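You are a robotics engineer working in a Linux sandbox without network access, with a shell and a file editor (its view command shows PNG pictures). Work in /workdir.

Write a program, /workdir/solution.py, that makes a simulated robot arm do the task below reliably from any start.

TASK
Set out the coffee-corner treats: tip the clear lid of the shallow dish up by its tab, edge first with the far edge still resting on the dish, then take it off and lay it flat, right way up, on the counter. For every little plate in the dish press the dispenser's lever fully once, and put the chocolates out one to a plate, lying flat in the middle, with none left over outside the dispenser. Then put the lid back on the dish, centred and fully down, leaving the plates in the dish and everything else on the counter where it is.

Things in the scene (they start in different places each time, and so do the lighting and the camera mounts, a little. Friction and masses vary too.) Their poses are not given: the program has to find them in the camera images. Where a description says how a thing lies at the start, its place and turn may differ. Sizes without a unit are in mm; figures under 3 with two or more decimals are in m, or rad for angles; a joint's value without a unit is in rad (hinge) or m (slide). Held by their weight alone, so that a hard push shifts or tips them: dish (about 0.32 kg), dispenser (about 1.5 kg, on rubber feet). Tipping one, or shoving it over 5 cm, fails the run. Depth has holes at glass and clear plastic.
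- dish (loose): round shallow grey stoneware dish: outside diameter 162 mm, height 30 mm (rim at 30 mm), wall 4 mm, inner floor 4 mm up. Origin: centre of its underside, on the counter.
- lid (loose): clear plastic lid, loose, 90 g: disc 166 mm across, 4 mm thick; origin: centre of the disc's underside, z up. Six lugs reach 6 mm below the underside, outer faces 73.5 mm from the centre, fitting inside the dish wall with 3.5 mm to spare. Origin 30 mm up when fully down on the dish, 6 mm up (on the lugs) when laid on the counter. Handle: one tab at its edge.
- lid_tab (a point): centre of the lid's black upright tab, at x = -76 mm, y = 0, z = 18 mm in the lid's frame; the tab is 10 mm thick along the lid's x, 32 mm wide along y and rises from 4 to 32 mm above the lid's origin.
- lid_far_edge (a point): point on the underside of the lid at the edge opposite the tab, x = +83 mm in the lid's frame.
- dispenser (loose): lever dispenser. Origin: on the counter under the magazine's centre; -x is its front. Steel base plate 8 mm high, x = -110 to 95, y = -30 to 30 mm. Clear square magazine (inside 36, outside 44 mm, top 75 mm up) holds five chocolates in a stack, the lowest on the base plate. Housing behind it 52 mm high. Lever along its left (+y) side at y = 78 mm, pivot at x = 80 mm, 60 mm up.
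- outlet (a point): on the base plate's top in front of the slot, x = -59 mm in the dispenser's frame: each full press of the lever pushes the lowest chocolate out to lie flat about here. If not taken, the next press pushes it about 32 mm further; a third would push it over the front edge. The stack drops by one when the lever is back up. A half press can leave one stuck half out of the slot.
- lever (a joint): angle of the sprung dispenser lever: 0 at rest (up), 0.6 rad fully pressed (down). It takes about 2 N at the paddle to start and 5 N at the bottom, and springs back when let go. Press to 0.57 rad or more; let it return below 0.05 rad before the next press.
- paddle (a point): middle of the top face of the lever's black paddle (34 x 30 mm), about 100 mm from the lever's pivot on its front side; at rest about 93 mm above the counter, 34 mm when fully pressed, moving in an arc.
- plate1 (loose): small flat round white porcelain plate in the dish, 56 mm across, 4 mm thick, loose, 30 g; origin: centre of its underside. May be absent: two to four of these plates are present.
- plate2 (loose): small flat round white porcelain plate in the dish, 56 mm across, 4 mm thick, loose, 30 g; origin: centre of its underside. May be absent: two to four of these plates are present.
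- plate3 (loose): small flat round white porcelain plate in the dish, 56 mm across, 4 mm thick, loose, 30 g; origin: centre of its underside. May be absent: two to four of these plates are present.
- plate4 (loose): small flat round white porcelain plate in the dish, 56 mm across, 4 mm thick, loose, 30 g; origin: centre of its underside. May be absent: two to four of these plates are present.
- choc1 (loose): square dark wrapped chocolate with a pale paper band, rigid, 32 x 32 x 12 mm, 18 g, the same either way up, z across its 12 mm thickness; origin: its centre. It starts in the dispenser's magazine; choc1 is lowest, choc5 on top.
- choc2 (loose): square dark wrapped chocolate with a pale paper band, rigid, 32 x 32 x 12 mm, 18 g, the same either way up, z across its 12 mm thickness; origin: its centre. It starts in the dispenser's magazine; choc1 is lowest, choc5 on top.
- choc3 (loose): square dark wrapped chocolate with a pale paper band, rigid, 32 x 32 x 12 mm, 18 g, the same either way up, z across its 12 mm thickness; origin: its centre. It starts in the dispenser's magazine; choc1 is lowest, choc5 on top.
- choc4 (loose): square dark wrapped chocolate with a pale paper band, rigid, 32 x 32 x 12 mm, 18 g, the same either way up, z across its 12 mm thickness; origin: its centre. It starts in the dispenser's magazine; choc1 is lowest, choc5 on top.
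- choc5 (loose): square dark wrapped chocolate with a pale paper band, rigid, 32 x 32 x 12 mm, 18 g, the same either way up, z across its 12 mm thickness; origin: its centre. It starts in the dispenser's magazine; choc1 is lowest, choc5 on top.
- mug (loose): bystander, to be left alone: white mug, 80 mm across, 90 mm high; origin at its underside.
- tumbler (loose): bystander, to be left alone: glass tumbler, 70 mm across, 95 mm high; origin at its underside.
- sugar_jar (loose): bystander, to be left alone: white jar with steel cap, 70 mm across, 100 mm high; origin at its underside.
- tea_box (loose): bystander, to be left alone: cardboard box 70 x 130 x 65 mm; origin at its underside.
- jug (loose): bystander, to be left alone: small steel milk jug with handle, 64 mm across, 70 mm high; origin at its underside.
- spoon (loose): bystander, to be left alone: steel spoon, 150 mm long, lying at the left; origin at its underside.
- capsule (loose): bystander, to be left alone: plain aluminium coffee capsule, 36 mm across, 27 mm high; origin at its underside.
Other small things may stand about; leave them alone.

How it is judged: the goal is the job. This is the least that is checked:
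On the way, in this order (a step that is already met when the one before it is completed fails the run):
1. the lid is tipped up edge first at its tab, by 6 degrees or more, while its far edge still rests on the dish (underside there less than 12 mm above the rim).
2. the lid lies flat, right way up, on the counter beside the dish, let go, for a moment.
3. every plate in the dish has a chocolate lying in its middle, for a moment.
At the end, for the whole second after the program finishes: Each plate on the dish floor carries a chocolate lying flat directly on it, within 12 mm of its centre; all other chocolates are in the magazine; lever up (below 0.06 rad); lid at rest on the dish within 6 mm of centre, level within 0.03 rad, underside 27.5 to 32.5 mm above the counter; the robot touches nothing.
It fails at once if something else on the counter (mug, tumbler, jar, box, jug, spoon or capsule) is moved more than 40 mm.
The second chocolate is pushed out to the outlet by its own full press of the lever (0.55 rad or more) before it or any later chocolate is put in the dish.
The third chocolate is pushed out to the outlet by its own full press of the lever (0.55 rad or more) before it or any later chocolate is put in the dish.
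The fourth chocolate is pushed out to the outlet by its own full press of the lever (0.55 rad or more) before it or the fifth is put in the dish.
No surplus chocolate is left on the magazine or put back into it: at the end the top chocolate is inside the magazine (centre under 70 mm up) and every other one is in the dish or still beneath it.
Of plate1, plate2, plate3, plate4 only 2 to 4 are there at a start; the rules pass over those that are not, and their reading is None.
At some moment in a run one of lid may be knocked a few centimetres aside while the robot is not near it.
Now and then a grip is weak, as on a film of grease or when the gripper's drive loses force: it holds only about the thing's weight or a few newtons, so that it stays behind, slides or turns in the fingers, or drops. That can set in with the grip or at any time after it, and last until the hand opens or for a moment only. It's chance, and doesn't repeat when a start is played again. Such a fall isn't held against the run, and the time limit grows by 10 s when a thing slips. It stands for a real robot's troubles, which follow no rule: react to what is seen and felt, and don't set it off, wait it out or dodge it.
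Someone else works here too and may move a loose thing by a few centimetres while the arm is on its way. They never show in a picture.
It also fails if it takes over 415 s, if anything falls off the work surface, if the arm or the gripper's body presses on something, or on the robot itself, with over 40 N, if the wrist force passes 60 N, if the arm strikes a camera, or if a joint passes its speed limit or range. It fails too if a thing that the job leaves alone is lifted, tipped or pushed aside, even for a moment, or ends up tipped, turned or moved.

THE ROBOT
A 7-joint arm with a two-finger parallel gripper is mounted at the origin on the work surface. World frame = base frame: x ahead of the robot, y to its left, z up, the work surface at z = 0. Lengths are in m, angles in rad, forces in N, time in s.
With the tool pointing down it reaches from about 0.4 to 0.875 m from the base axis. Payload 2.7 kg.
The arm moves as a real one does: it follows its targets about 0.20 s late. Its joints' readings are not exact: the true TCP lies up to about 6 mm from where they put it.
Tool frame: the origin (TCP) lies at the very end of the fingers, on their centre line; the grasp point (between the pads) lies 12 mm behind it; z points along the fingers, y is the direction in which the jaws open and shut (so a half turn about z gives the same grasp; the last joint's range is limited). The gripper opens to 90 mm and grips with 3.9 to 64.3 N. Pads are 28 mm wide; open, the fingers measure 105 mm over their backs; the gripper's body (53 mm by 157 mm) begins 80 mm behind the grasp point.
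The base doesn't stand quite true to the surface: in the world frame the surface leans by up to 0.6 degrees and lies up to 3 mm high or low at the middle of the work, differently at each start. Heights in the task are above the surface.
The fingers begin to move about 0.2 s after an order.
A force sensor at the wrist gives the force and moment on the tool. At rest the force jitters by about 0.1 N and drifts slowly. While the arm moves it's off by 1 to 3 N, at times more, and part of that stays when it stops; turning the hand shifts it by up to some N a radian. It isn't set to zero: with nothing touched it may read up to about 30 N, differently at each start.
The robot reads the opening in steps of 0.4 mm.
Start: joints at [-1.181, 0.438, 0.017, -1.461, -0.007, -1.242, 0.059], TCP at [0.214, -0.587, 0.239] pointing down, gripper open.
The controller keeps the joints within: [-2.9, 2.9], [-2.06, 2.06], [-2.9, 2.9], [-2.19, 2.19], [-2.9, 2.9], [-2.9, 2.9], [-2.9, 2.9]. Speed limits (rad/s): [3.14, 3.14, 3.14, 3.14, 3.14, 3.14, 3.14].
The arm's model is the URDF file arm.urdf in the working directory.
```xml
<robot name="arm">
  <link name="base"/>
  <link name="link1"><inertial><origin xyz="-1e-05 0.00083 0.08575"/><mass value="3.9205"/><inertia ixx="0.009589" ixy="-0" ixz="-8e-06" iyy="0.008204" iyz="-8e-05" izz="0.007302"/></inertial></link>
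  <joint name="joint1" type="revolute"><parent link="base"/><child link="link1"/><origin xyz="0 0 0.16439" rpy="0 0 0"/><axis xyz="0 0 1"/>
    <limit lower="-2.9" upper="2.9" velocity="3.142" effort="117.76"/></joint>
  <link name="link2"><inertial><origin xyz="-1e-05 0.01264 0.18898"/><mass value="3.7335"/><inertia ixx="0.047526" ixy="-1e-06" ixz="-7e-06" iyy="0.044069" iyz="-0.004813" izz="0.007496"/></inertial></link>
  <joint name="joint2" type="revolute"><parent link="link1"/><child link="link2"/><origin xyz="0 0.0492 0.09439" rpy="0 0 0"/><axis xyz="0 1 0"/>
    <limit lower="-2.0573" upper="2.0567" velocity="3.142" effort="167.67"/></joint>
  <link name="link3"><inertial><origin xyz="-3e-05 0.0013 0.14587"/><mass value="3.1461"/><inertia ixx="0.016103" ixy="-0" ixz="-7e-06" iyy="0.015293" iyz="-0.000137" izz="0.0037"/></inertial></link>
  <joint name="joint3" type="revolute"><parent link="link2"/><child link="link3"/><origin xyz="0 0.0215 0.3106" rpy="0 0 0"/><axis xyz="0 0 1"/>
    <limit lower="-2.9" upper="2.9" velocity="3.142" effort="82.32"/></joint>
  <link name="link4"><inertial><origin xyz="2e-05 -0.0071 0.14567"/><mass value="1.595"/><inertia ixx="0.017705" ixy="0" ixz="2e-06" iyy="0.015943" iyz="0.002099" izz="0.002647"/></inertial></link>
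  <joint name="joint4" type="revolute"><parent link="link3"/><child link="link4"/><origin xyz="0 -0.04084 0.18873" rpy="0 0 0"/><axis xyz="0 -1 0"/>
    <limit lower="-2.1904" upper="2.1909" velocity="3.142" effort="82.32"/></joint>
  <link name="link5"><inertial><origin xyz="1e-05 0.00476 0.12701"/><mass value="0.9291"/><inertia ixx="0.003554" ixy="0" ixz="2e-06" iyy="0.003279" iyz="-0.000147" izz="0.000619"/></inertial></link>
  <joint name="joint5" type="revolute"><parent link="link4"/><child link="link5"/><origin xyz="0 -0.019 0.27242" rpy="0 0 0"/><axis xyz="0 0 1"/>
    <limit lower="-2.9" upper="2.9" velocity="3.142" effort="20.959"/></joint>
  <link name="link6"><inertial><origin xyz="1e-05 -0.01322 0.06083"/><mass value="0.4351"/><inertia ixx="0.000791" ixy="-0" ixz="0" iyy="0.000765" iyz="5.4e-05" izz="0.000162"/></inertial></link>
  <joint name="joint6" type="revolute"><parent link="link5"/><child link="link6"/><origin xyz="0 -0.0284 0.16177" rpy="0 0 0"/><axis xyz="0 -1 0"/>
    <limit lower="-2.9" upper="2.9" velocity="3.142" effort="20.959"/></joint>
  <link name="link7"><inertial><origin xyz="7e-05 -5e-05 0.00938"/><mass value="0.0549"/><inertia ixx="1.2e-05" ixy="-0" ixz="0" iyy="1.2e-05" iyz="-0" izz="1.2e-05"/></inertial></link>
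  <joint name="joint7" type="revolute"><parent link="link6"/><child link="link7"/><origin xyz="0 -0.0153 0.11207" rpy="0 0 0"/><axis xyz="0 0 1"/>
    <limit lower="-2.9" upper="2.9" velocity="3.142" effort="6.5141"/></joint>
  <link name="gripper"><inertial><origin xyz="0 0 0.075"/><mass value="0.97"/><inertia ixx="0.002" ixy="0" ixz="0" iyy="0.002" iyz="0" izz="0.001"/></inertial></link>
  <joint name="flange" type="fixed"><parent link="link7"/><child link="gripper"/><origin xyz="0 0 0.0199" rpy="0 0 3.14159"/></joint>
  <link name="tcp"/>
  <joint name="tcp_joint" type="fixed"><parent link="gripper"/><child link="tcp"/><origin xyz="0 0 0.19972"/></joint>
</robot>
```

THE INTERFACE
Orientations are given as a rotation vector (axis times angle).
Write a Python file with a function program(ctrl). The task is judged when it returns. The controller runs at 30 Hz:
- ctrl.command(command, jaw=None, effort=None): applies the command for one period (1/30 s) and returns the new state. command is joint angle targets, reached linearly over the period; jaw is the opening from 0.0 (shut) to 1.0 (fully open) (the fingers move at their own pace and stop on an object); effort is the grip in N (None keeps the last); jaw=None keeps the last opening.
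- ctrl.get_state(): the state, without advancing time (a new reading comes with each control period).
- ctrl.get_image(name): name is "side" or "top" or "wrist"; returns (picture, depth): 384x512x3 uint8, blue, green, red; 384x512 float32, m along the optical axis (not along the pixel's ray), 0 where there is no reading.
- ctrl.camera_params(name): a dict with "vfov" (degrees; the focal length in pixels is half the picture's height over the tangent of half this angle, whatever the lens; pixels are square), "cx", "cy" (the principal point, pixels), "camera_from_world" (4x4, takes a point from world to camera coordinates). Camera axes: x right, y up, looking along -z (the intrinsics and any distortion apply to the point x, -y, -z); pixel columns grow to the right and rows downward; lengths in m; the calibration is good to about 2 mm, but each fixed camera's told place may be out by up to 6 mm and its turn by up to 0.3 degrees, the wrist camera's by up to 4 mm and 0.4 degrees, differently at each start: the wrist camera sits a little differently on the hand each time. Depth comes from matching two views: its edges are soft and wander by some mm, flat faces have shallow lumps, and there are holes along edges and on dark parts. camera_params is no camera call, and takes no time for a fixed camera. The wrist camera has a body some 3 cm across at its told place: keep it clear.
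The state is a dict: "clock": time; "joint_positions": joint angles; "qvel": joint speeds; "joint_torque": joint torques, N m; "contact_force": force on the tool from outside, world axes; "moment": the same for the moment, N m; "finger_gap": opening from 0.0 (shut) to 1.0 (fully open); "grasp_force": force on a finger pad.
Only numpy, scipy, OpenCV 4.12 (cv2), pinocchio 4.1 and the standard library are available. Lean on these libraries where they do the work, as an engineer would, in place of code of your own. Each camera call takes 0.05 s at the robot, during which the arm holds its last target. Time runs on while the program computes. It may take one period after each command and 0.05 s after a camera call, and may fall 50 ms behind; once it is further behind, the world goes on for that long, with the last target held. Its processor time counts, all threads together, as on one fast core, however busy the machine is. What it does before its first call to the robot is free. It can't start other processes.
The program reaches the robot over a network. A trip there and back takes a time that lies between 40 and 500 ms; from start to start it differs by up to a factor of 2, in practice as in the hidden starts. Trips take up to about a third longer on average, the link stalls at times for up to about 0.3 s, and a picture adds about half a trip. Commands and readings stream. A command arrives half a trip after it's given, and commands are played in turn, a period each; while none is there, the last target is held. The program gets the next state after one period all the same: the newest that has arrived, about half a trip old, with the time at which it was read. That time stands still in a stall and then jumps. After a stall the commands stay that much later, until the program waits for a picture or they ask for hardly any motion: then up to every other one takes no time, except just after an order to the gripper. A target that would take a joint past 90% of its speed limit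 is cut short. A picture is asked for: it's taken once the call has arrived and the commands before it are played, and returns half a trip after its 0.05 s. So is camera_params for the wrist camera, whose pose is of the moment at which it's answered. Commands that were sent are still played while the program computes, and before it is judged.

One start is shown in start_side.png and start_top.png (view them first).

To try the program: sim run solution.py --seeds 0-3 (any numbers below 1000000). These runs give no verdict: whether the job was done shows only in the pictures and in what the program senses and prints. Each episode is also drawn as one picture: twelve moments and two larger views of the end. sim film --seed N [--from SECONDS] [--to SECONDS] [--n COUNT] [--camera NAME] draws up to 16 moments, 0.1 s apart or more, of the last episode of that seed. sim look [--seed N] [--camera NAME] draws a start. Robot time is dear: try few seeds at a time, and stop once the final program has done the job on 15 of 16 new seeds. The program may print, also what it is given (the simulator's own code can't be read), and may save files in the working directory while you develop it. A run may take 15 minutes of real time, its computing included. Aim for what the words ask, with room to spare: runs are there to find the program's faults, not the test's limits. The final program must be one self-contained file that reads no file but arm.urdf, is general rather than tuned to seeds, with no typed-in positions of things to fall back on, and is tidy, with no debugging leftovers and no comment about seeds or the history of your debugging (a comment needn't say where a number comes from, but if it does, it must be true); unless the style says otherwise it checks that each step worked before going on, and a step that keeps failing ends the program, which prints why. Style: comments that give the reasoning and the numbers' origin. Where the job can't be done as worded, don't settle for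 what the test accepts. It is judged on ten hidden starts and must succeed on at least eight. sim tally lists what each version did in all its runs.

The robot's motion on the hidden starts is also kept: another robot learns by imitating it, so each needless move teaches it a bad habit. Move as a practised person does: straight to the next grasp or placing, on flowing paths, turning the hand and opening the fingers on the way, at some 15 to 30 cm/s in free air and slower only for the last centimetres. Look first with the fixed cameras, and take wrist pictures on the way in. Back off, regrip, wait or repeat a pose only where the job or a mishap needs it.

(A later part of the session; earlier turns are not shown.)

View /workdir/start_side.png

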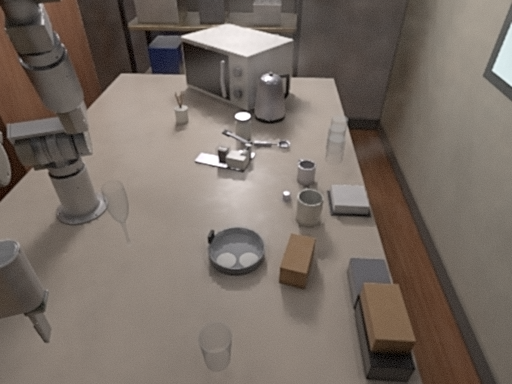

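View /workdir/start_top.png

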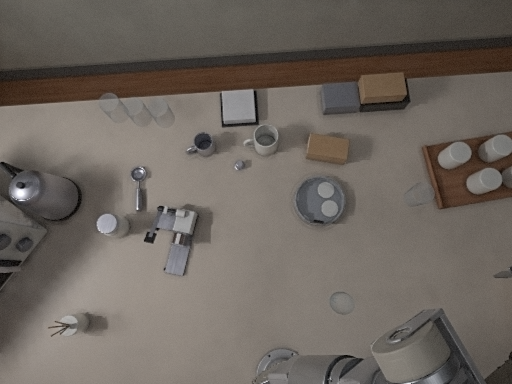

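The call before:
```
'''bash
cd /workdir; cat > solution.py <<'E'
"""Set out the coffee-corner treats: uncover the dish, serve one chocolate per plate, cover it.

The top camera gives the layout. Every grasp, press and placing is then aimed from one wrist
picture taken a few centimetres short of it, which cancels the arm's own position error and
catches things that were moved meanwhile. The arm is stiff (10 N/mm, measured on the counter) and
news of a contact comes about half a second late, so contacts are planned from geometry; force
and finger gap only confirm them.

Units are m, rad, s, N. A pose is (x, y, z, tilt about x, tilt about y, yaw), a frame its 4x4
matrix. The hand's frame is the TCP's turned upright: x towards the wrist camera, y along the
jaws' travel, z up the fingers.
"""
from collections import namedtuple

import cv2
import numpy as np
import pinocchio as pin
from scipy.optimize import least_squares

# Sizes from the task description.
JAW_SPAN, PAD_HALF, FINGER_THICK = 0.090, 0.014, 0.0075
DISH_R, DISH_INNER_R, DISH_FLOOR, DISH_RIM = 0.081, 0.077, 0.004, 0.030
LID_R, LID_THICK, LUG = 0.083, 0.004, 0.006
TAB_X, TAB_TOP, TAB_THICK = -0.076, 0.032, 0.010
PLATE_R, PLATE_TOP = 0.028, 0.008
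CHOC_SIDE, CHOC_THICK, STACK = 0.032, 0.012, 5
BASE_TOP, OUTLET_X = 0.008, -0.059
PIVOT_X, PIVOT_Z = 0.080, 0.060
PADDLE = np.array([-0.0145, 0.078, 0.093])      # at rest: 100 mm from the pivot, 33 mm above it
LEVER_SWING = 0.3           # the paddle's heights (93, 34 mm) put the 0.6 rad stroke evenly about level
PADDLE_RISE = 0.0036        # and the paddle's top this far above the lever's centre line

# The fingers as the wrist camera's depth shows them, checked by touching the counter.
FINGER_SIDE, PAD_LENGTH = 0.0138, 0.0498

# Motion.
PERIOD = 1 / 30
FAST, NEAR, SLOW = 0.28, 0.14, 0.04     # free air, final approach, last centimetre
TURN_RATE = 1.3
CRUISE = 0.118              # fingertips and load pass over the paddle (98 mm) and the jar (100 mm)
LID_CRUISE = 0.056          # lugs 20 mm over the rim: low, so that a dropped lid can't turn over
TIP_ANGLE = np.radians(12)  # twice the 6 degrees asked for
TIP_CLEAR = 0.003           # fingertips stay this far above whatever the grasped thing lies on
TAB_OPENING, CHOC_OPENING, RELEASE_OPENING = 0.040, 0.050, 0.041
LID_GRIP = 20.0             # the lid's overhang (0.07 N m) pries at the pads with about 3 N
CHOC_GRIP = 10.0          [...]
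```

        """The fingers start as late as the arm does, so a short head start frees the load."""
        self.opening, self.load = opening, None
        self.hold(0.2)


# ----------------------------------------------------------------------------------- cameras

class Camera:
    def __init__(self, ctrl, name):
        self.ctrl, self.name = ctrl, name
        params = ctrl.camera_params(name)
        f = 192 / np.tan(np.radians(params["vfov"]) / 2)
        self.K = np.array([[f, 0, -params["cx"]], [0, -f, -params["cy"]], [0, 0, -1.0]])
        v, u = np.mgrid[:384, :512].astype(np.float32)
        self.rays = np.dstack([(u - params["cx"]) / f, (params["cy"] - v) / f, -np.ones_like(u)])
        self.rays = self.rays.astype(np.float32)
        self.mount = inv(params["camera_from_world"])

    def points(self, depth, T):
        return cv2.transform(self.rays * depth[..., None], T[:3])

    def look(self):
        return View(self, *self.ctrl.get_image(self.name), self.mount)


class WristCamera(Camera):
    """Its mount is kept relative to the hand, so that a picture costs one trip and not two."""

    def __init__(self, ctrl, arm):
        super().__init__(ctrl, "wrist")
        self.arm = arm
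        self.mount = inv(arm.actual) @ self.mount
        self.mount[:3, 3] -= self.mount_error(ctrl.get_image("wrist")[1])

    def mount_error(self, depth):
        """The told mount is out by up to 4 mm: see by how much the open fingers seem displaced."""
        x, y, z = self.points(depth, self.mount)[depth > 0].T
        along_pad = (z > 0.010) & (z < 0.042)
        errors = []
        for side in (-1, 1):
            face = along_pad & (np.abs(x) < 0.006) & (np.abs(side * y - JAW_SPAN / 2) < 0.007)
            behind = side * (y - np.median(y[face]))
            flank = along_pad & (behind > 0.0015) & (behind < 0.006) & (np.abs(x - FINGER_SIDE) < 0.008)
            ledge = ((behind > 0.0009) & (behind < 0.0021) & (np.abs(z - PAD_LENGTH) < 0.008)
                     & (np.abs(x - np.median(x[flank]) + PAD_HALF - 0.002) < 0.009))
            errors.append([np.median(x[flank]) - FINGER_SIDE, np.median(y[face]) - side * JAW_SPAN / 2,
                           np.median(z[ledge]) - PAD_LENGTH])
        error = np.mean(errors, axis=0)
        if not np.linalg.norm(error) < 0.010:
            raise Failure("the wrist camera doesn't show the open fingers where they should be")
        return error

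    def look(self, within=0.004):
        self.arm.settle(within)
        picture, depth = self.ctrl.get_image("wrist")
        self.arm.state = self.ctrl.get_state()
        return View(self, picture, depth, self.arm.actual @ self.mount, self.arm.actual)


class View:
    """One picture, with each pixel's place and its height above the counter as seen in it."""

    def __init__(self, camera, picture, depth, T, hand=None):
        self.camera, self.T, self.hand = camera, T, hand
        self.points = camera.points(depth, T)
        self.own = np.zeros(depth.shape, bool)          # pixels of the hand and its load
        if hand is not None:
            self.in_hand = np.where((depth > 0)[..., None], camera.points(depth, camera.mount), -1)
            x, y, z = np.moveaxis(self.in_hand, -1, 0)
            self.own = grow((z > -0.012) & (np.abs(x) < 0.045) & (np.abs(y) < 0.1), 4)
        self.solid = (depth > 0) & ~self.own
        self.glass = grow(shrink(depth == 0, 2), 2) & ~self.own     # holes wider than edge dropouts
        self.plane = self.fit_counter()
        self.height = self.points[..., 2] - self.ground(self.points).astype(np.float32)
        blue, green, red = cv2.split(cv2.GaussianBlur(picture.astype(np.float32), (0, 0), 0.8))
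        counter = (self.solid & (np.abs(self.height) < 0.003))[::4, ::4]
        # Brightness and blueness are taken relative to the counter, which cancels the lighting.
        # Blueness ignores shadows: about +0.10 on the dish and -0.2 on a chocolate's wrapper.
        blueness = (blue - red) / (blue + red + 1)
        self.blueness = blueness - np.median(blueness[::4, ::4][counter])
        self.brightness = green / np.median(green[::4, ::4][counter])

    def fit_counter(self):
        p = self.points[::4, ::4][self.solid[::4, ::4]].astype(float)
        p = p[np.abs(p[:, 2]) < 0.025]
        A = np.c_[p[:, :2], np.ones(len(p))]
        plane = np.array([0, 0, np.percentile(p[:, 2], 35)])
        for band in (0.006, 0.003, 0.002, 0.002):
            on = np.abs(p[:, 2] - A @ plane) < band
            plane = np.linalg.lstsq(A[on], p[on, 2], rcond=None)[0]
        return plane

    def ground(self, p):
        return self.plane[0] * p[..., 0] + self.plane[1] * p[..., 1] + self.plane[2]

    def level(self, xy, height=0.0, yaw=0.0):
        """A frame parallel to the counter, at a height above it."""
        xy = np.asarray(xy)
        return frame(xy[0], xy[1], self.ground(xy) + height, self.plane[1], -self.plane[0], yaw)

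    def height_of(self, p):
        return p[..., 2] - self.ground(p)

    def sample(self, image, xy, height):
        """The image's values where the points xy, at a height, would show; 0 outside it."""
        p = np.dstack([xy, self.ground(xy) + height])
        uvw = apply(inv(self.T), p) @ self.camera.K.T
        uv = (uvw[..., :2] / uvw[..., 2:]).astype(np.float32)
        return cv2.remap(image.astype(np.float32), uv, None, cv2.INTER_LINEAR)

    def rays(self, mask):
        return self.camera.rays[mask] @ self.T[:3, :3].T


# -------------------------------------------------------------------------------- perception

def outline_radius(T, origin, rays, thickness):
    """How far from its axis rays pass a disc that reaches from frame T up by thickness."""
    o, d = apply(inv(T), origin), rays @ T[:3, :3]
    return np.min([np.linalg.norm(o[:2] + d[:, :2] * (z - o[2]) / d[:, 2:], axis=1)
                   for z in (0, thickness)], axis=0)


def lid_outline(view, T, band):
    """Rays through the edge of the hole that the lid, about at T, leaves in the depth."""
    below = view.solid & (view.height_of(T[:3, 3]) + 0.01 > view.height)
    rays = view.rays((view.glass & grow(below, 1)) | (below & grow(view.glass, 1)))
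    rays = rays[np.abs(outline_radius(T, view.T[:3, 3], rays, LID_THICK) - LID_R) < band]
    return rays[::max(1, len(rays) // 300)]


def find_lid(view, near, reach):
    """The lid's frame from its round hole in the depth and its black tab, or None."""
    grid = Grid(near, reach + 0.1, 0.004)
    kernel = ring(0, 0.075, grid.cell, 0.105) - ring(0.092, 0.105, grid.cell)
    centre, score = grid.peak(correlate(view.sample(view.glass, grid.xy, 0.02), kernel))
    if score < 0.45:
        return None
    # The tab is the darkest thing near the edge that stands higher than a chocolate.
    mask = view.solid & (view.height > 0.025) & (view.height < 0.11) & (view.brightness < 0.7)
    mask &= grow(view.glass, 12)
    points, darkness = view.points[mask], 0.7 - view.brightness[mask]
    on_edge = np.abs(apart(points, centre) + TAB_X) < 0.022
    points, darkness = points[on_edge], darkness[on_edge]
    if len(points) < 4:
        return None
    some = points[::max(1, len(points) // 60)]
    tab = some[np.argmax((apart(some[:, None], points) < 0.012) @ darkness ** 2)]
    points = points[apart(points, tab) < 0.034]
    z = np.percentile(points[:, 2], 85) - TAB_TOP
    level = pose_of(view.level(centre))[3:5]
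    pose = np.r_[centre, z, level, np.arctan2(*(centre - points[:, :2].mean(axis=0))[::-1])]
    pixel = view.T[2, 3] / view.camera.K[0, 0]
    for band in (0.020, 0.006):
        rays = lid_outline(view, frame(*pose), band)
        up = apply(inv(frame(*pose)), points)[:, 2]
        top = points[up > np.percentile(up, 85) - 3 * pixel].mean(axis=0)
        if len(rays) < 60:
            return None

        def misfit(p):
            T = frame(*p)
            return np.r_[outline_radius(T, view.T[:3, 3], rays, LID_THICK) - LID_R,
                         3 * (apply(T, [TAB_X, 0, TAB_TOP]) - top), 0.01 * (p[3:5] - level)]
        pose = least_squares(misfit, pose, loss="soft_l1", f_scale=pixel, max_nfev=15).x
    if np.linalg.norm(pose[3:5] - level) < 0.05:        # within the fit's noise: it lies level
        height = view.height_of(top) - TAB_TOP
        pose[2:5] = view.ground(pose) + height, *level
        pose[:2] = least_squares(lambda xy: misfit(np.r_[xy, pose[2:]]), pose[:2],
                                 loss="soft_l1", f_scale=pixel).x
    return frame(*pose)


def find_held_lid(view, grasp):
    """The lid's frame in the hand: it may have slid or swung in the fingers since the grasp."""
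    def shifted(p):     # about the tab; the pads leave no freedom across it or in yaw
        return grasp @ frame(TAB_X, p[0], p[1] + TAB_TOP / 2, p[2], p[3]) @ frame(-TAB_X, 0, -TAB_TOP / 2)

    shift = np.zeros(5)
    for band in (0.030, 0.006):
        rays = lid_outline(view, view.hand @ shifted(shift), band)
        if len(rays) < 60:
            raise Mishap("the lid isn't where it was in the fingers")

        def misfit(p):
            T = view.hand @ shifted(p) @ frame(p[4])
            return np.r_[outline_radius(T, view.T[:3, 3], rays, LID_THICK) - LID_R,
                         p * [0.1, 0.1, 0.02, 0.02, 3.0]]
        shift = least_squares(misfit, shift, loss="soft_l1", f_scale=0.0007, max_nfev=15).x
    return shifted(shift) @ frame(shift[4])


def find_dish(view, near):
    """The dish's centre from the colour step at its edge, which shows through the lid; or None."""
    grid = Grid(near, 0.17, 0.002)
    blueness = np.clip(view.blueness, 0, 0.1) * ~view.own
    kernel = ring(0.068, DISH_R, grid.cell, 0.094) - ring(DISH_R, 0.094, grid.cell)
    centre, score = grid.peak(correlate(view.sample(blueness, grid.xy, DISH_RIM), kernel))
    angle = np.linspace(0, 2 * np.pi, 120, endpoint=False)
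    out = np.c_[np.cos(angle), np.sin(angle)]
    radii = DISH_R + np.arange(-0.008, 0.012, 0.00025)
    spokes = centre + out[:, None] * radii[:, None]
    profile = view.sample(view.blueness, spokes, DISH_RIM)
    seen = view.sample(~view.own, spokes, DISH_RIM).min(axis=1) > 0.99
    slope = -np.gradient(cv2.GaussianBlur(profile, (25, 1), 4), axis=1)
    seen &= profile[:, :20].mean(axis=1) - profile[:, -20:].mean(axis=1) > 0.03
    if score < 0.02 or seen.sum() < 40:
        return None
    edge = spokes[np.arange(len(out)), slope.argmax(axis=1)][seen]
    rays = np.c_[edge, view.ground(edge) + DISH_RIM] - view.T[:3, 3]

    def misfit(p):      # the radius is left free to absorb the blur
        return outline_radius(view.level(p[:2]), view.T[:3, 3], rays, DISH_RIM) - p[2]
    fit = least_squares(misfit, np.r_[centre, DISH_R], loss="cauchy", f_scale=0.0007).x
    return fit[:2] if abs(fit[2] - DISH_R) < 0.003 else None


def find_plates(view, dish):
    """Centres of the discs that stand 4 mm proud of the open dish's floor, served or not."""
    grid = Grid(dish, 0.09, 0.001)
    above = np.clip((view.height - (DISH_FLOOR + PLATE_TOP) / 2) / 0.0015, -1, 1) * view.solid
    above = view.sample(above, grid.xy, PLATE_TOP) * (apart(grid.xy, dish) < DISH_INNER_R - 0.003)
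    inside = correlate(above, ring(0, PLATE_R - 0.002, grid.cell))
    edge = correlate(above, ring(PLATE_R - 0.005, PLATE_R, grid.cell, PLATE_R + 0.003)
                     - 0.5 * ring(PLATE_R, PLATE_R + 0.003, grid.cell))
    score, plates = np.where(inside > 0.6, edge, 0), []
    while True:
        centre, best = grid.peak(score)
        if best < 0.6:
            return plates
        plates.append(centre)
        score[apart(grid.xy, centre) < 1.8 * PLATE_R] = 0


Chocolate = namedtuple("Chocolate", "frame height flat on_edge")    # frame: centre, z across its thickness


def find_chocolates(view, dispenser):
    """All chocolates outside the magazine: brown patches, each grown into the face it is part of."""
    brown = view.solid & (view.blueness < -0.10)
    count, labels, stats, _ = cv2.connectedComponentsWithStats(brown.astype(np.uint8))
    found = []
    for i in 1 + np.argsort(-stats[1:, cv2.CC_STAT_AREA]):
        u, v, w, h, area = stats[i]
        if area < 25:
            break
        crop = np.s_[max(v - 45, 0):v + h + 45, max(u - 45, 0):u + w + 45]
        patch = labels[crop] == i
        p = view.points[crop][patch]
        middle = np.median(p, axis=0)
        if (np.percentile(apart(p, middle), 95) > 0.035 or not 0.004 < view.height_of(middle) < 0.045
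                or np.abs(apply(inv(dispenser), middle)[:2]).max() < 0.022
                or any(apart(middle, c.frame[:3, 3]) < 0.02 for c in found)):
            continue
        chocolate = fit_chocolate(view, crop, patch)
        if chocolate and all(apart(chocolate.frame[:3, 3], c.frame[:3, 3]) > 0.015 for c in found):
            found.append(chocolate)
    return found


def fit_chocolate(view, crop, patch):
    points, solid = view.points[crop], view.solid[crop]
    z = np.percentile(points[patch][:, 2], 75)
    start = points[patch & (np.abs(points[..., 2] - z) < 0.003)].mean(axis=0)
    face_frame = frame(start[0], start[1], z)
    for radius in (0.025, 0.027, 0.027, 0.027):
        local = apply(inv(face_frame), points)
        face = solid & (np.abs(local[..., 2]) < 0.003) & (apart(local, [0, 0]) < radius)
        face = grow(shrink(shrink(grow(face, 1), 1), 2), 2) & solid
        if face.sum() < 60:
            return None
        core = local[shrink(grow(face, 1), 4) & face]
        core = core if len(core) > 30 else local[face]
        a, b, c = np.linalg.lstsq(np.c_[core[:, :2], np.ones(len(core))], core[:, 2], rcond=None)[0]
        (x, y), size, angle = cv2.minAreaRect(local[face][:, :2].astype(np.float32))
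        if size[0] > size[1]:
            size, angle = size[::-1], angle + 90
        face_frame = face_frame @ frame(x, y, a * x + b * y + c, np.arctan(b), -np.arctan(a),
                                        np.radians(angle))
    if not (0.024 < size[1] < 0.042 and size[0] > 0.007):
        return None
    on_edge = size[0] < 0.019 and view.height_of(face_frame[:3, 3]) > 0.027
    T = face_frame @ (frame(z=-CHOC_SIDE / 2, tilt_y=np.pi / 2) if on_edge else frame(z=-CHOC_THICK / 2))
    return Chocolate(T, view.height_of(T[:3, 3]), T[2, 2] > np.cos(0.1), on_edge)


def chocolate_underside(T):
    """How far a chocolate's lowest corner lies below its centre."""
    return np.abs(T[2, :3]) @ [CHOC_SIDE / 2, CHOC_SIDE / 2, CHOC_THICK / 2]


def find_held_chocolate(view, grasp):
    """The chocolate's frame in the hand, where it can only slide and turn between the pads."""
    p = view.in_hand.reshape(-1, 3)
    p = p[(np.abs(p[:, 1]) < 0.008) & (np.abs(p[:, 0]) < 0.035) & (np.abs(p[:, 2]) < 0.035)][::2, [0, 2]]
    if len(p) < 40:
        raise Mishap("no chocolate shows between the fingers")
    eye = view.camera.mount[[0, 2], 3]

    def misfit(v):      # on the rectangle's outline, and on the side of it that faces the camera
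        c, s = np.cos(v[2]), np.sin(v[2])
        R, half = np.array([[c, s], [-s, c]]), np.array([CHOC_SIDE, CHOC_THICK]) / 2
        nearer = p + 0.003 * (eye - p) / np.linalg.norm(eye - p, axis=1)[:, None]
        return np.r_[box_distance((p - v[:2]) @ R, half),
                     np.minimum(box_distance((nearer - v[:2]) @ R, half), 0)]
    fits = [least_squares(misfit, np.r_[grasp[[0, 2], 3], np.arctan2(grasp[0, 2], grasp[2, 2]) + turn],
                          loss="cauchy", f_scale=0.001, max_nfev=12) for turn in (0, -0.8, 0.8)]
    x, z, angle = min(fits, key=lambda fit: fit.cost).x
    return frame(x, 0, z, tilt_y=wrap(angle, np.pi))


def dispenser_heights(xy):
    """The dispenser seen from above. The side plate and housing were measured in wrist pictures."""
    x, y = xy[..., 0], xy[..., 1]

    def box(x0, x1, y0, y1):
        return (x > x0) & (x < x1) & (y > y0) & (y < y1)
    lever = PIVOT_Z + PADDLE_RISE + (PIVOT_X - x) * np.tan(LEVER_SWING)
    return np.select([box(-0.031, 0.002, 0.063, 0.093), box(0, 0.088, 0.073, 0.083),
                      box(-0.022, 0.022, -0.022, 0.022) | box(0.068, 0.095, 0, 0.09),
                      box(0.022, 0.094, -0.028, 0.028),
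                      box(-0.110, 0.095, -0.03, 0.03) | box(0.022, 0.095, 0, 0.1),
                      box(-0.125, 0.11, -0.045, 0.115)], [lever, lever, np.nan, 0.052, BASE_TOP, 0], np.nan)


def find_dispenser(view, near, reach, yaws, cell):
    """The dispenser's frame by matching four bands of height: counter, base, housing, lever."""
    def bands(h):
        return np.dstack([h < 0.004, (h > 0.004) & (h < 0.014), (h > 0.045) & (h < 0.059),
                          (h > 0.066) & (h < 0.105)]).astype(np.float32)
    grid, patch = Grid(near, reach + 0.14, cell), Grid([0, 0], 0.14, cell)
    heights = np.full((grid.size, grid.size), np.nan, np.float32)
    order = np.argsort((view.height[view.solid] * 100).astype(np.int8), kind="stable")
    heights[grid.index(view.points[view.solid][order])] = view.height[view.solid][order]
    image, best = bands(heights), (0, None)
    for yaw in yaws:
        template = bands(dispenser_heights(patch.xy @ frame(yaw=yaw)[:2, :2]))
        score = cv2.matchTemplate(image, template / template.sum(axis=(0, 1)), cv2.TM_CCORR)
        i, j = np.unravel_index(np.argmax(score), score.shape)
        if score[i, j] > best[0]:
            best = score[i, j], view.level(grid.xy[i + patch.size // 2, j + patch.size // 2], 0, yaw)
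    return best[1] if best[0] > 2.1 else None


def find_paddle(view, dispenser):
    """Middle of the paddle's top in the dispenser's frame, or None unless the lever is up."""
    p = apply(inv(dispenser), view.points[view.solid & (view.height > 0.083) & (view.height < 0.103)])
    centre = PADDLE
    for _ in range(6):
        on = box_distance(p[:, :2] - centre[:2], [0.0165, 0.015]) < 0.002
        if on.sum() < 200:
            return None
        centre = p[on].mean(axis=0)
    return centre if centre[2] > PADDLE[2] - 0.004 else None        # 0.05 rad would be 5 mm lower


def count_stack(view, dispenser):
    """Chocolates in the magazine, from the top one's height; None if it doesn't show."""
    p = apply(inv(dispenser), view.points[view.solid & (view.height > 0.004) & (view.height < 0.073)])
    z = p[np.abs(p[:, :2]).max(axis=1) < 0.014, 2]
    return round((np.median(z) - BASE_TOP) / CHOC_THICK) if len(z) > 30 else None


def finger_room(view, T, opening, ignore):
    """Room round the fingers if they come down to frame T, not counting the thing at `ignore`."""
    tall = view.solid & (view.height > view.height_of(T[:3, 3]) + 0.001) & (view.height < 0.11)
    p = view.points[::2, ::2][tall[::2, ::2]]
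    p = p[apart(p, T[:3, 3]) < 0.06]
    if ignore is not None:
        local = np.abs(apply(inv(ignore), p)) - [CHOC_SIDE / 2, CHOC_SIDE / 2, CHOC_THICK / 2]
        p = p[local.max(axis=1) > 0.006]
    p = np.abs(apply(inv(T), p)[:, :2]) - [0, (opening + FINGER_THICK) / 2]
    room = np.sort(np.r_[box_distance(p, [PAD_HALF, FINGER_THICK / 2]), [0.02] * 3])
    return room[2]      # two stray depth readings don't make an obstacle


def choose_parking(view, lid, dispenser):
    """Centre of the nearest patch of bare counter for the lid, with room for it to be knocked."""
    grid, dish = Grid(lid[:3, 3], 0.5, 0.005), lid[:2, 3]
    height = cv2.medianBlur(np.where(view.solid, view.height, 0).astype(np.float32), 3)
    lid_hole = outline_radius(lid, view.T[:3, 3], view.rays(np.ones_like(view.solid)), 0) < LID_R + 0.015
    others = ~lid_hole.reshape(height.shape)

    def room(*layers):
        taken = sum(view.sample(mask & others, grid.xy, z) for mask, z in layers) > 0.3
        taken |= view.sample(np.ones_like(height), grid.xy, 0) < 1
        return grid.cell * cv2.distanceTransform((~taken).astype(np.uint8), cv2.DIST_L2, 5)
    glass = [(view.glass, z) for z in (0, 0.07, 0.14, 0.2)]         # its height is unknown
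    tall = [(height > z - 0.02, z) for z in (0.05, 0.09)]
    floor_room = room((np.abs(height) > 0.0055, 0), *glass[:2], *tall) - LID_R
    air_room, hand_room = room(*glass[:2], *tall) - LID_R, room(*glass, tall[1])

    tab = grid.xy + TAB_X * lid[:2, 0]
    radius, distance = apart(tab, [0, 0]), apart(grid.xy, dish)
    margin = np.minimum(floor_room, distance - LID_R - DISH_R)
    ok = (margin > 0.015) & (radius > 0.45) & (radius < 0.8) & (hand_room[grid.index(tab)] > 0.095)
    for s in np.linspace(0.1, 0.9, 9):      # the lid is carried low, so the way there must be free
        on_way = grid.index(dish + s * (grid.xy - dish))
        ok &= air_room[on_way] > min(0.012, air_room[grid.index(dish)] - 0.005)
    # Near the dish and on the way to the dispenser, with 5 cm to spare all round and in reach.
    cost = (distance + 0.3 * apart(grid.xy, dispenser[:3, 3])
            + 6 * np.maximum(0.05 - margin, 0) + 4 * np.maximum(0.48 - radius, 0))
    if not ok.any():
        raise Failure("there is no free place for the lid")
    return grid.peak(np.where(ok, -cost, -np.inf))[0]


# --------------------------------------------------------------------------------------- job

class Job:
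    def __init__(self, ctrl):
        self.arm = Arm(ctrl)
        self.top = Camera(ctrl, "top")
        self.wrist = WristCamera(ctrl, self.arm)
        self.view = self.top.look()         # always the latest view: it supplies the counter's plane
        reach = np.array([0.55, 0.0])       # middle of the arm's working range
        self.lid = find_lid(self.view, reach, 0.55)
        self.dispenser = find_dispenser(self.view, reach, 0.5, np.radians(np.arange(-180, 180, 10)), 0.005)
        if self.lid is None or self.dispenser is None:
            raise Failure("the top camera doesn't show both the lid and the dispenser")
        self.dish = self.lid[:2, 3]
        self.parking = choose_parking(self.view, self.lid, self.dispenser)
        self.tipped = False
        self.plates, self.served, self.dispensed = None, 0, 0
        self.last_seen = None               # where to start looking for a stray chocolate
        self.stop_error = 0.0               # how much deeper the lever's stop was felt than seen

    def say(self, text):
        print(f"{self.arm.state['clock']:6.1f} s  {text}")

    def retry(self, what, step):
        for _ in range(TRIES):
            try:
                return step()
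            except Mishap as mishap:
                self.say(f"{what}: {mishap}")
                reason = mishap
        raise Failure(f"{what} failed {TRIES} times; the last time, {reason}")

    def look(self, within=0.004):
        self.view = self.wrist.look(within)
        return self.view

    def go(self, T, opening=None):
        """Travel to frame T: out of whatever the fingers are in, across, and down if T is low."""
        here, jaw = self.arm.target, [] if opening is None else [opening]
        far = apart(here[:3, 3], T[:3, 3]) > 0.06
        safe = self.view.ground(here[:3, 3]) + CRUISE if far else min(T[2, 3], here[2, 3] + 0.04)
        legs = [(raised(here, safe - here[2, 3]), FAST)] if here[2, 3] < safe - 0.01 else []
        low = self.view.ground(T[:3, 3]) + CRUISE - T[2, 3]
        if far and low > 0.005:
            way = (here[:2, 3] - T[:2, 3]) / apart(here[:3, 3], T[:3, 3])
            legs.append((frame(*(low * way), low) @ T, FAST, *jaw))
        self.arm.move(*legs, (T, FAST, *jaw))

    def viewpoint(self, xy, height, yaw, back):
        """A hand frame that stops short of xy, so that the fingers hide nothing there."""
        T = self.view.level(xy, height, yaw) @ frame(-back)
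        T[:2, 3] *= max(1, 0.42 / apart(T[:3, 3], [0, 0]))      # the arm folds no further
        return T

    # The lid

    def tab_grasp(self):
        """Jaws across the tab's thickness, so that the pads' faces bear the lid's overhang."""
        return self.arm.easiest(self.lid @ frame(TAB_X, 0, LID_THICK + TIP_CLEAR, yaw=np.pi / 2))

    def see_lid(self):
        """Look at the lid from just short of its tab; from higher up if it isn't there."""
        for height, back in ((0.0, 0.03), (0.07, 0.07), (0.14, 0.0)):
            grasp = self.tab_grasp()
            above = max(self.view.height_of(grasp[:3, 3]) + 0.065, 0.10)
            self.go(self.viewpoint(grasp[:2, 3], above + height, yaw_of(grasp), back), TAB_OPENING)
            lid = find_lid(self.look(), self.lid[:3, 3], 0.12 + height)
            if lid is not None:
                self.lid = lid
                return
        raise Mishap("the lid doesn't show in the wrist camera")

    def take_lid(self):
        """Grip the tab; returns the lid's frame in the hand."""
        grasp = self.tab_grasp()
        above = grasp @ frame(z=0.042)
        self.arm.move((above, FAST, TAB_OPENING), (grasp @ frame(z=0.008), NEAR), (grasp, SLOW), guard=15)
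        self.arm.grip(TAB_THICK, LID_GRIP)
        return inv(grasp) @ self.lid

    def carry_lid(self, held, *legs):
        """Move the held lid through legs given as its own frames, keeping track of where it is."""
        try:
            self.arm.move(*[(T @ inv(held), speed) for T, speed in legs])
        finally:
            T = self.arm.actual @ held
            self.lid = self.view.level(T[:2, 3], LUG, yaw_of(T))

    def see_held_lid(self, held, within=0.004):
        view = self.look(within)
        self.arm.check_load()
        return find_held_lid(view, held)

    def tip_lid(self, held):
        """Swing the lid up about the place where its far side rests on the rim."""
        offset = apply(inv(self.lid), np.r_[self.dish, self.lid[2, 3]])
        hinge = self.lid @ frame(min(LID_R, offset[0] + DISH_R))
        # The hand leads the swing by a twentieth, which keeps the far edge down on the rim
        # whatever small angle the pads gave the lid as they closed.
        swing = [hinge @ frame(tilt_y=a) @ inv(hinge) @ self.lid @ frame(TAB_X, tilt_y=a / 20) @ frame(-TAB_X)
                 for a in np.linspace(0, TIP_ANGLE, 5)[1:]]
        self.carry_lid(held, *[(T, 0.06) for T in swing])
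        held = self.see_held_lid(held)
        lid = self.view.hand @ held
        angle = -np.arcsin(lid[2, 0])
        edge = self.view.height_of(apply(lid, [LID_R, 0, 0])) - DISH_RIM
        self.say(f"lid tipped by {np.degrees(angle):.1f} degrees, far edge {1e3 * edge:.1f} mm over the rim")
        if angle < np.radians(8) or edge > 0.007:
            self.lower_lid(held, self.view.level(self.dish, DISH_RIM, yaw_of(lid)))
            raise Mishap("it shifted in the fingers as it was tipped")
        self.tipped = True
        return held

    def bring_lid(self, held, xy):
        """Lift the lid, level it and carry it to above xy; returns its frame in the hand there."""
        lid, yaw = self.arm.target @ held, yaw_of(self.arm.target @ held)
        tab = self.view.height_of(apply(lid, [TAB_X, 0, 0]))
        legs = [(raised(lid, LID_CRUISE - tab), NEAR)] if tab < LID_CRUISE - 0.005 else []
        if lid[2, 2] < np.cos(0.05):
            legs.append((self.view.level(lid[:2, 3], max(tab, LID_CRUISE), yaw), NEAR))
        self.carry_lid(held, *legs, (self.view.level(xy, LID_CRUISE, yaw), 0.2))
        return self.see_held_lid(held, 0.002)

    def lower_lid(self, held, goal):
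        """Set the lid down at goal and let go."""
        rest = self.arm.lift
        self.carry_lid(held, (raised(goal, 0.022), NEAR), (raised(goal, 0.012), NEAR / 2),
                       (raised(goal, 0.0005), SLOW))
        self.arm.release(TAB_OPENING)
        self.lid = goal
        self.say(f"lid let go, {self.arm.lift - rest:.1f} N on the hand")

    def lid_is_parked(self):
        return (self.lid[2, 2] > np.cos(0.05) and abs(self.view.height_of(self.lid[:3, 3]) - LUG) < 0.003
                and apart(self.lid[:3, 3], self.dish) > LID_R + DISH_R + 0.01)

    def see_dish(self):
        dish = find_dish(self.view, self.dish)
        if dish is not None:
            self.dish = dish
        return dish is not None

    def uncover(self):
        if self.arm.load:
            self.lower_lid(self.held, self.view.level(self.lid[:2, 3], DISH_RIM, yaw_of(self.lid)))
        self.see_lid()
        self.see_dish()
        if self.tipped and self.lid_is_parked():        # it was dropped, and landed well
            return
        self.held = self.take_lid()
        if not self.tipped:
            self.held = self.tip_lid(self.held)
        self.held = self.bring_lid(self.held, self.parking)
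        self.lower_lid(self.held, self.view.level(self.parking, LUG, yaw_of(self.lid)))

    def cover(self):
        self.see_lid()
        if not self.lid_is_seated():
            held = self.bring_lid(self.take_lid(), self.dish)
            if not self.see_dish():
                raise Failure("the dish doesn't show under the lid")
            self.lower_lid(held, self.view.level(self.dish, DISH_RIM, yaw_of(self.lid)))
            self.see_lid()
            if not self.lid_is_seated():
                raise Mishap("the lid isn't down in the middle of the dish")

    def lid_is_seated(self):
        if apart(self.lid[:3, 3], self.dish) > 0.05 or not self.see_dish():
            return False
        off, height = apart(self.lid[:3, 3], self.dish), self.view.height_of(self.lid[:3, 3])
        self.say(f"lid {1e3 * off:.1f} mm off centre, {1e3 * height:.1f} mm up")
        # A lug on the rim needs the lid to be 3.5 mm off centre and raises it by up to 6 mm.
        return off < 0.004 and abs(height - DISH_RIM) < 0.002 and self.lid[2, 2] > np.cos(0.03)

    # The dispenser

    def see_dispenser(self):
        yaws = yaw_of(self.dispenser) + np.radians(np.arange(-24, 25, 3))
        dispenser = find_dispenser(self.view, self.dispenser[:3, 3], 0.08, yaws, 0.003)
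        if dispenser is None:
            raise Mishap("the dispenser doesn't show in the wrist camera")
        self.dispenser = dispenser

    def dispense(self):
        """One full press of the lever; returns the chocolate that it pushed out."""
        hand = self.arm.easiest(self.dispenser @ frame(*PADDLE))
        self.go(self.viewpoint(hand[:2, 3], 0.125, yaw_of(hand), 0.03), 0.0)
        self.look()
        self.see_dispenser()
        paddle = find_paddle(self.view, self.dispenser)
        if paddle is None:
            raise Mishap("the paddle isn't up")
        turn = inv(self.dispenser) @ self.arm.easiest(self.dispenser)
        self.press(self.dispenser @ frame(*(paddle - PADDLE)[:2]), turn)
        outlet = self.dispenser @ frame(OUTLET_X, 0, 0.095) @ turn
        self.arm.move((self.dispenser @ frame(-0.018, PADDLE[1], 0.112) @ turn, NEAR),
                      (raised(outlet, 0.012) @ frame(y=0.03 * turn[0, 0]), FAST, CHOC_OPENING), (outlet, FAST))
        view = self.look()
        out = [c for c in find_chocolates(view, self.dispenser) if apart(c.frame[:3, 3], outlet[:3, 3]) < 0.06]
        left = count_stack(view, self.dispenser)
        self.say(f"{left} left in the magazine")
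        self.last_seen = outlet[:3, 3]
        if not out or abs(apply(inv(self.dispenser), out[0].frame[:3, 3])[0]) < 0.040 \
                and abs(apply(inv(self.dispenser), out[0].frame[:3, 3])[1]) < 0.01:
            raise Mishap("no chocolate came right out of the slot")
        self.dispensed += 1
        return out[0]

    def press(self, dispenser, turn):
        """Push the paddle down with the shut fingertips until the lever's stop is felt."""
        x = -0.018
        # The pressed paddle slopes down to the front, so it is the fingertips' rear edge that bears.
        stop = (PIVOT_Z + PADDLE_RISE / np.cos(LEVER_SWING)
                - (PIVOT_X - x - PAD_HALF) * np.tan(LEVER_SWING))

        def at(z):
            return dispenser @ frame(x, PADDLE[1], z) @ turn
        rest = self.arm.lift
        self.arm.move((at(0.112), FAST), (at(stop + 0.008), 0.09), (at(stop - self.stop_error), SLOW), guard=25)
        for _ in range(8):
            self.arm.settle(0.003)
            self.arm.hold(0.1)
            force = self.arm.lift - rest
            self.say(f"lever pressed with {force:.1f} N")
            if force > 8:       # the spring alone gives 5 to 6 N here
                return
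            self.stop_error += 0.0008
            self.arm.step(np.r_[self.arm.pose[:2], self.arm.pose[2] - 0.0008, self.arm.pose[3:]])
        raise Failure("the lever's stop wasn't felt")

    # The chocolates

    def pick(self, chocolate):
        """Grip a chocolate by two opposite edges; returns its frame in the hand."""
        T = chocolate.frame
        self.last_seen = T[:3, 3]
        underside = chocolate.height - chocolate_underside(T)
        height = max(underside + TIP_CLEAR, chocolate.height - 0.003)
        options = []
        for axis in (T[:3, 0], T[:3, 1]):
            grasp = self.arm.easiest(self.view.level(T[:2, 3], height, np.arctan2(axis[0], -axis[1])))
            for opening in (CHOC_OPENING, RELEASE_OPENING, CHOC_SIDE + 0.005):
                room = min(finger_room(self.view, grasp, opening, T), (opening - CHOC_SIDE) / 2, 0.007)
                turn = abs(wrap(yaw_of(grasp) - self.arm.pose[5]))
                options.append((room - 0.03 * abs(axis[2]) - 0.002 * turn, opening, grasp))
        _, opening, grasp = max(options, key=lambda option: option[0])
        self.arm.move((raised(grasp, 0.045), FAST, opening), (raised(grasp, 0.008), NEAR), (grasp, SLOW), guard=15)
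        self.arm.grip(CHOC_SIDE, CHOC_GRIP)
        return inv(grasp) @ T

    def see_plates(self):
        """Look into the dish; returns the plates not yet served and the chocolates out of place."""
        for height in (CRUISE - 0.02, CRUISE + 0.05):
            self.go(self.viewpoint(self.dish, height, self.arm.pose[5], 0.065))
            view = self.look()
            self.arm.check_load()
            plates = find_plates(view, self.dish) if self.see_dish() else []
            if len(plates) >= max(2, self.plates or 0):
                break
        else:
            raise Failure("the dish and its plates don't show in the wrist camera")
        strays, bare = find_chocolates(view, self.dispenser), []
        strays = [c for c in strays if apart(c.frame[:3, 3], self.dish) < DISH_R]
        for plate in plates:
            on = [c for c in strays if c.flat and apart(c.frame[:3, 3], plate) < 0.008
                  and abs(c.height - PLATE_TOP - CHOC_THICK / 2) < 0.003]
            self.say(f"plate {np.round(1e3 * plate)} {[np.round(1e3 * apart(c.frame[:3, 3], plate), 1) for c in on]}")
            strays = [c for c in strays if not any(c is other for other in on)]
            bare += [] if on else [plate]
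        self.plates, self.served = len(plates), len(plates) - len(bare)
        self.last_seen = strays[0].frame[:3, 3] if strays else self.last_seen
        return bare, strays

    def place(self, held):
        bare, strays = self.see_plates()
        held = find_held_chocolate(self.view, held)
        self.say(f"held {np.round(1e3 * held[:3, 3], 1)} {np.degrees(pose_of(held)[4]):.1f}")
        if not bare:
            raise Failure("there is a chocolate in the hand and no plate for it")
        # The far plates first, so that the fingers never pass low over a served one.
        plate = max(bare, key=lambda p: min([apart(p, c.frame[:3, 3]) for c in strays] + [0.05])
                    + 0.01 * apart(p, self.arm.pose))
        options = []
        for turn in np.radians(np.arange(-75, 76, 15)):
            hand = self.view.level(plate, 0, self.arm.pose[5] + turn)
            hand = raised(hand, PLATE_TOP + 0.0007 + chocolate_underside(held)) @ frame(*-held[:3, 3])
            room = finger_room(self.view, hand, RELEASE_OPENING, None)
            options.append((min(room, 0.004) - 0.001 * abs(turn), hand))
        hand = max(options, key=lambda option: option[0])[1]
        self.last_seen = plate if not strays else self.last_seen
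        self.arm.move((raised(hand, 0.045), FAST), (raised(hand, 0.008), NEAR), (hand, SLOW), guard=15)
        self.arm.release(RELEASE_OPENING)
        self.served += 1

    def seek(self):
        raise Failure("seek")

    def serve_one(self):
        chocolate = self.seek() if self.dispensed > self.served else self.dispense()
        self.place(self.pick(chocolate))

    def serve(self):
        for _ in range(STACK + TRIES):
            self.retry("serving a chocolate", self.serve_one)
            if self.served == self.plates and not self.see_plates()[0]:
                return
        raise Failure("the chocolates won't stay on their plates")

    def run(self):
        self.retry("taking the lid off", self.uncover)
        self.serve()
        self.retry("putting the lid back", self.cover)
        self.say(f"done: {self.plates} chocolates served and the lid back on")


def program(ctrl):
    try:
        Job(ctrl).run()
    except Failure as failure:
        print(f"Stopped: {failure}.")
E
cat > dev/recorder.py <<'E'

# ---- development recorder (not part of the solution)
import pickle as _pk, time as _time, traceback as _tb
_program = program
_LOG = dict(views=[], steps=[])
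_vinit = View.__init__
def _vi(self, camera, picture, depth, T, hand=None):
    _LOG["views"].append(dict(name=camera.name, picture=picture, depth=depth, T=T.copy(), hand=hand, mount=camera.mount.copy(), K=camera.K, i=len(_LOG["steps"]), clock=camera.ctrl.get_state()["clock"]))
    _vinit(self, camera, picture, depth, T, hand)
View.__init__ = _vi
_step = Arm.step
def _st(self, pose):
    _step(self, pose)
    _LOG["steps"].append((np.array(pose), self.opening, self.state))
Arm.step = _st
_me = WristCamera.mount_error
def _m(self, depth):
    e = _me(self, depth); _LOG["calib"] = (depth, self.mount.copy()); print("mount error", np.round(1e3*e, 2)); return e
WristCamera.mount_error = _m
def program(ctrl):
    try:
        _program(ctrl)
    except Exception:
        print(_tb.format_exc())
    key = "%d" % abs(_LOG["views"][0]["T"][0, 3] * 1e6)
    _pk.dump(_LOG, open(f"data/run_{key}.pkl", "wb")); print("log", key)
E
cat > dev/off.py <<'E'
import sys,os,time; os.chdir('/workdir'); sys.path[:0]=['/workdir','/workdir/dev']
from common import cmap,plot,fk,pickle
import solution as S
from solution import *
np.set_printoptions(precision=4,suppress=True,linewidth=170)
class Fake:
    def __init__(s,p): s.p=p
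    def camera_params(s,n): return s.p
def cam_from(K):
    return Camera(Fake(dict(vfov=np.degrees(2*np.arctan(192/K[0,0])),cx=-K[0,2],cy=-K[1,2],camera_from_world=np.eye(4))),'x')
def view(v):
    c=cam_from(v['K']);c.mount=v['mount'];return View(c,v['picture'],v['depth'],v['T'],v['hand'])
def load(k): return pickle.load(open(f'data/run_{k}.pkl','rb'))
def timed(f,*a):
    t=time.process_time();r=f(*a);print('   [%s %.0f ms]'%(f.__name__,1e3*(time.process_time()-t)),end=' ');return r
def P(T): return None if T is None else np.round(pose_of(T)*[1e3,1e3,1e3,57.3,57.3,57.3],1)
E
cat > /tmp/t.py <<'E'
import sys; sys.path.insert(0,'/workdir/dev')
from off import *
for f in ('start0','start11'):
    d=pickle.load(open(f'data/{f}.pkl','rb'));(im,dep),p=d['top'];c=Camera(Fake(p),'top');v=timed(View,c,im,dep,c.mount)
    lid=timed(find_lid,v,np.array([.55,0]),.55);print(P(lid))
    ds=timed(find_dispenser,v,np.array([.55,0]),.5,np.radians(np.arange(-180,180,10)),.005);print(P(ds))
    print(timed(choose_parking,v,lid,ds))
    if f=='start0': L,D=lid,ds
d=pickle.load(open('data/explore0.pkl','rb'))
(im,dep),p=d['start']['wrist'];c=Camera(Fake(p),'w');c.mount=inv(fk(d['start']['state']['joint_positions'])@Arm.UPRIGHT)@c.mount
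e=WristCamera.mount_error(c,dep);print(e);c.mount[:3,3]-=e
for k in range(1,7):
    p=d['pics'][k];h=fk(p['s1']['joint_positions'])@Arm.UPRIGHT;v=timed(View,c,*p['im'],h@c.mount,h);print(p['name'])
    if k<4:
        ds=timed(find_dispenser,v,D[:3,3],.08,yaw_of(D)+np.radians(np.arange(-24,25,3)),.003);pd=timed(find_paddle,v,ds);print(P(ds),pd,None if pd is None else apply(ds,pd),timed(count_stack,v,ds),timed(find_chocolates,v,ds))
    else: print(P(timed(find_lid,v,L[:3,3],.12)),timed(find_dish,v,L[:2,3]))
E
python3 /tmp/t.py
```

```text
   [View 98 ms]    [find_lid 164 ms] [444.5 279.7  33.3   0.3   0.   23.8]
   [find_dispenser 1486 ms] [ 545.  -275.     3.9    0.3    0.    10. ]
   [choose_parking 551 ms] [0.5495 0.0347]
   [View 14 ms]    [find_lid 74 ms] [505.6 144.1  26.1   0.4   0.3 -20. ]
   [find_dispenser 1478 ms] [ 490.  -370.    -5.     0.4    0.3   10. ]
   [choose_parking 512 ms] [ 0.5506 -0.0659]
[-0.0022 -0.001   0.0024]
   [View 79 ms] disp_high
   [find_dispenser 371 ms]    [find_paddle 2 ms]    [count_stack 2 ms]    [find_chocolates 4 ms] [ 539.  -275.     0.7    0.4    0.3    7. ] [-0.015   0.0767  0.0931] [ 0.5152 -0.2013  0.0945] 5 []
   [View 29 ms] disp_mid
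   [find_dispenser 347 ms]    [find_paddle 3 ms]    [count_stack 3 ms]    [find_chocolates 4 ms] [ 542.  -275.     0.5    0.3    0.3    7. ] [-0.0105  0.0762  0.0911] [ 0.5228 -0.2012  0.0922] 5 []
   [View 18 ms] paddle
   [find_dispenser 377 ms]    [find_paddle 2 ms]    [count_stack 3 ms]    [find_chocolates 4 ms] [ 542.  -275.     1.     0.3    0.3    7. ] [-0.0069  0.0727  0.0904] [ 0.5267 -0.2042  0.0918] 5 []
   [View 27 ms] lid_a
   [find_lid 73 ms]    [find_dish 29 ms] [441.4 274.2  33.1  -0.1   0.2  21.1] [0.4398 0.2732]
   [View 17 ms] lid_b
   [find_lid 66 ms]    [find_dish 28 ms] [441.9 274.3  33.1  -0.1   0.2  20.5] [0.4399 0.2732]
   [View 19 ms] lid_c
   [find_lid 46 ms]    [find_dish 22 ms] [440.5 277.7  16.6   0.3   0.1  31.7] [0.4415 0.2729]
```

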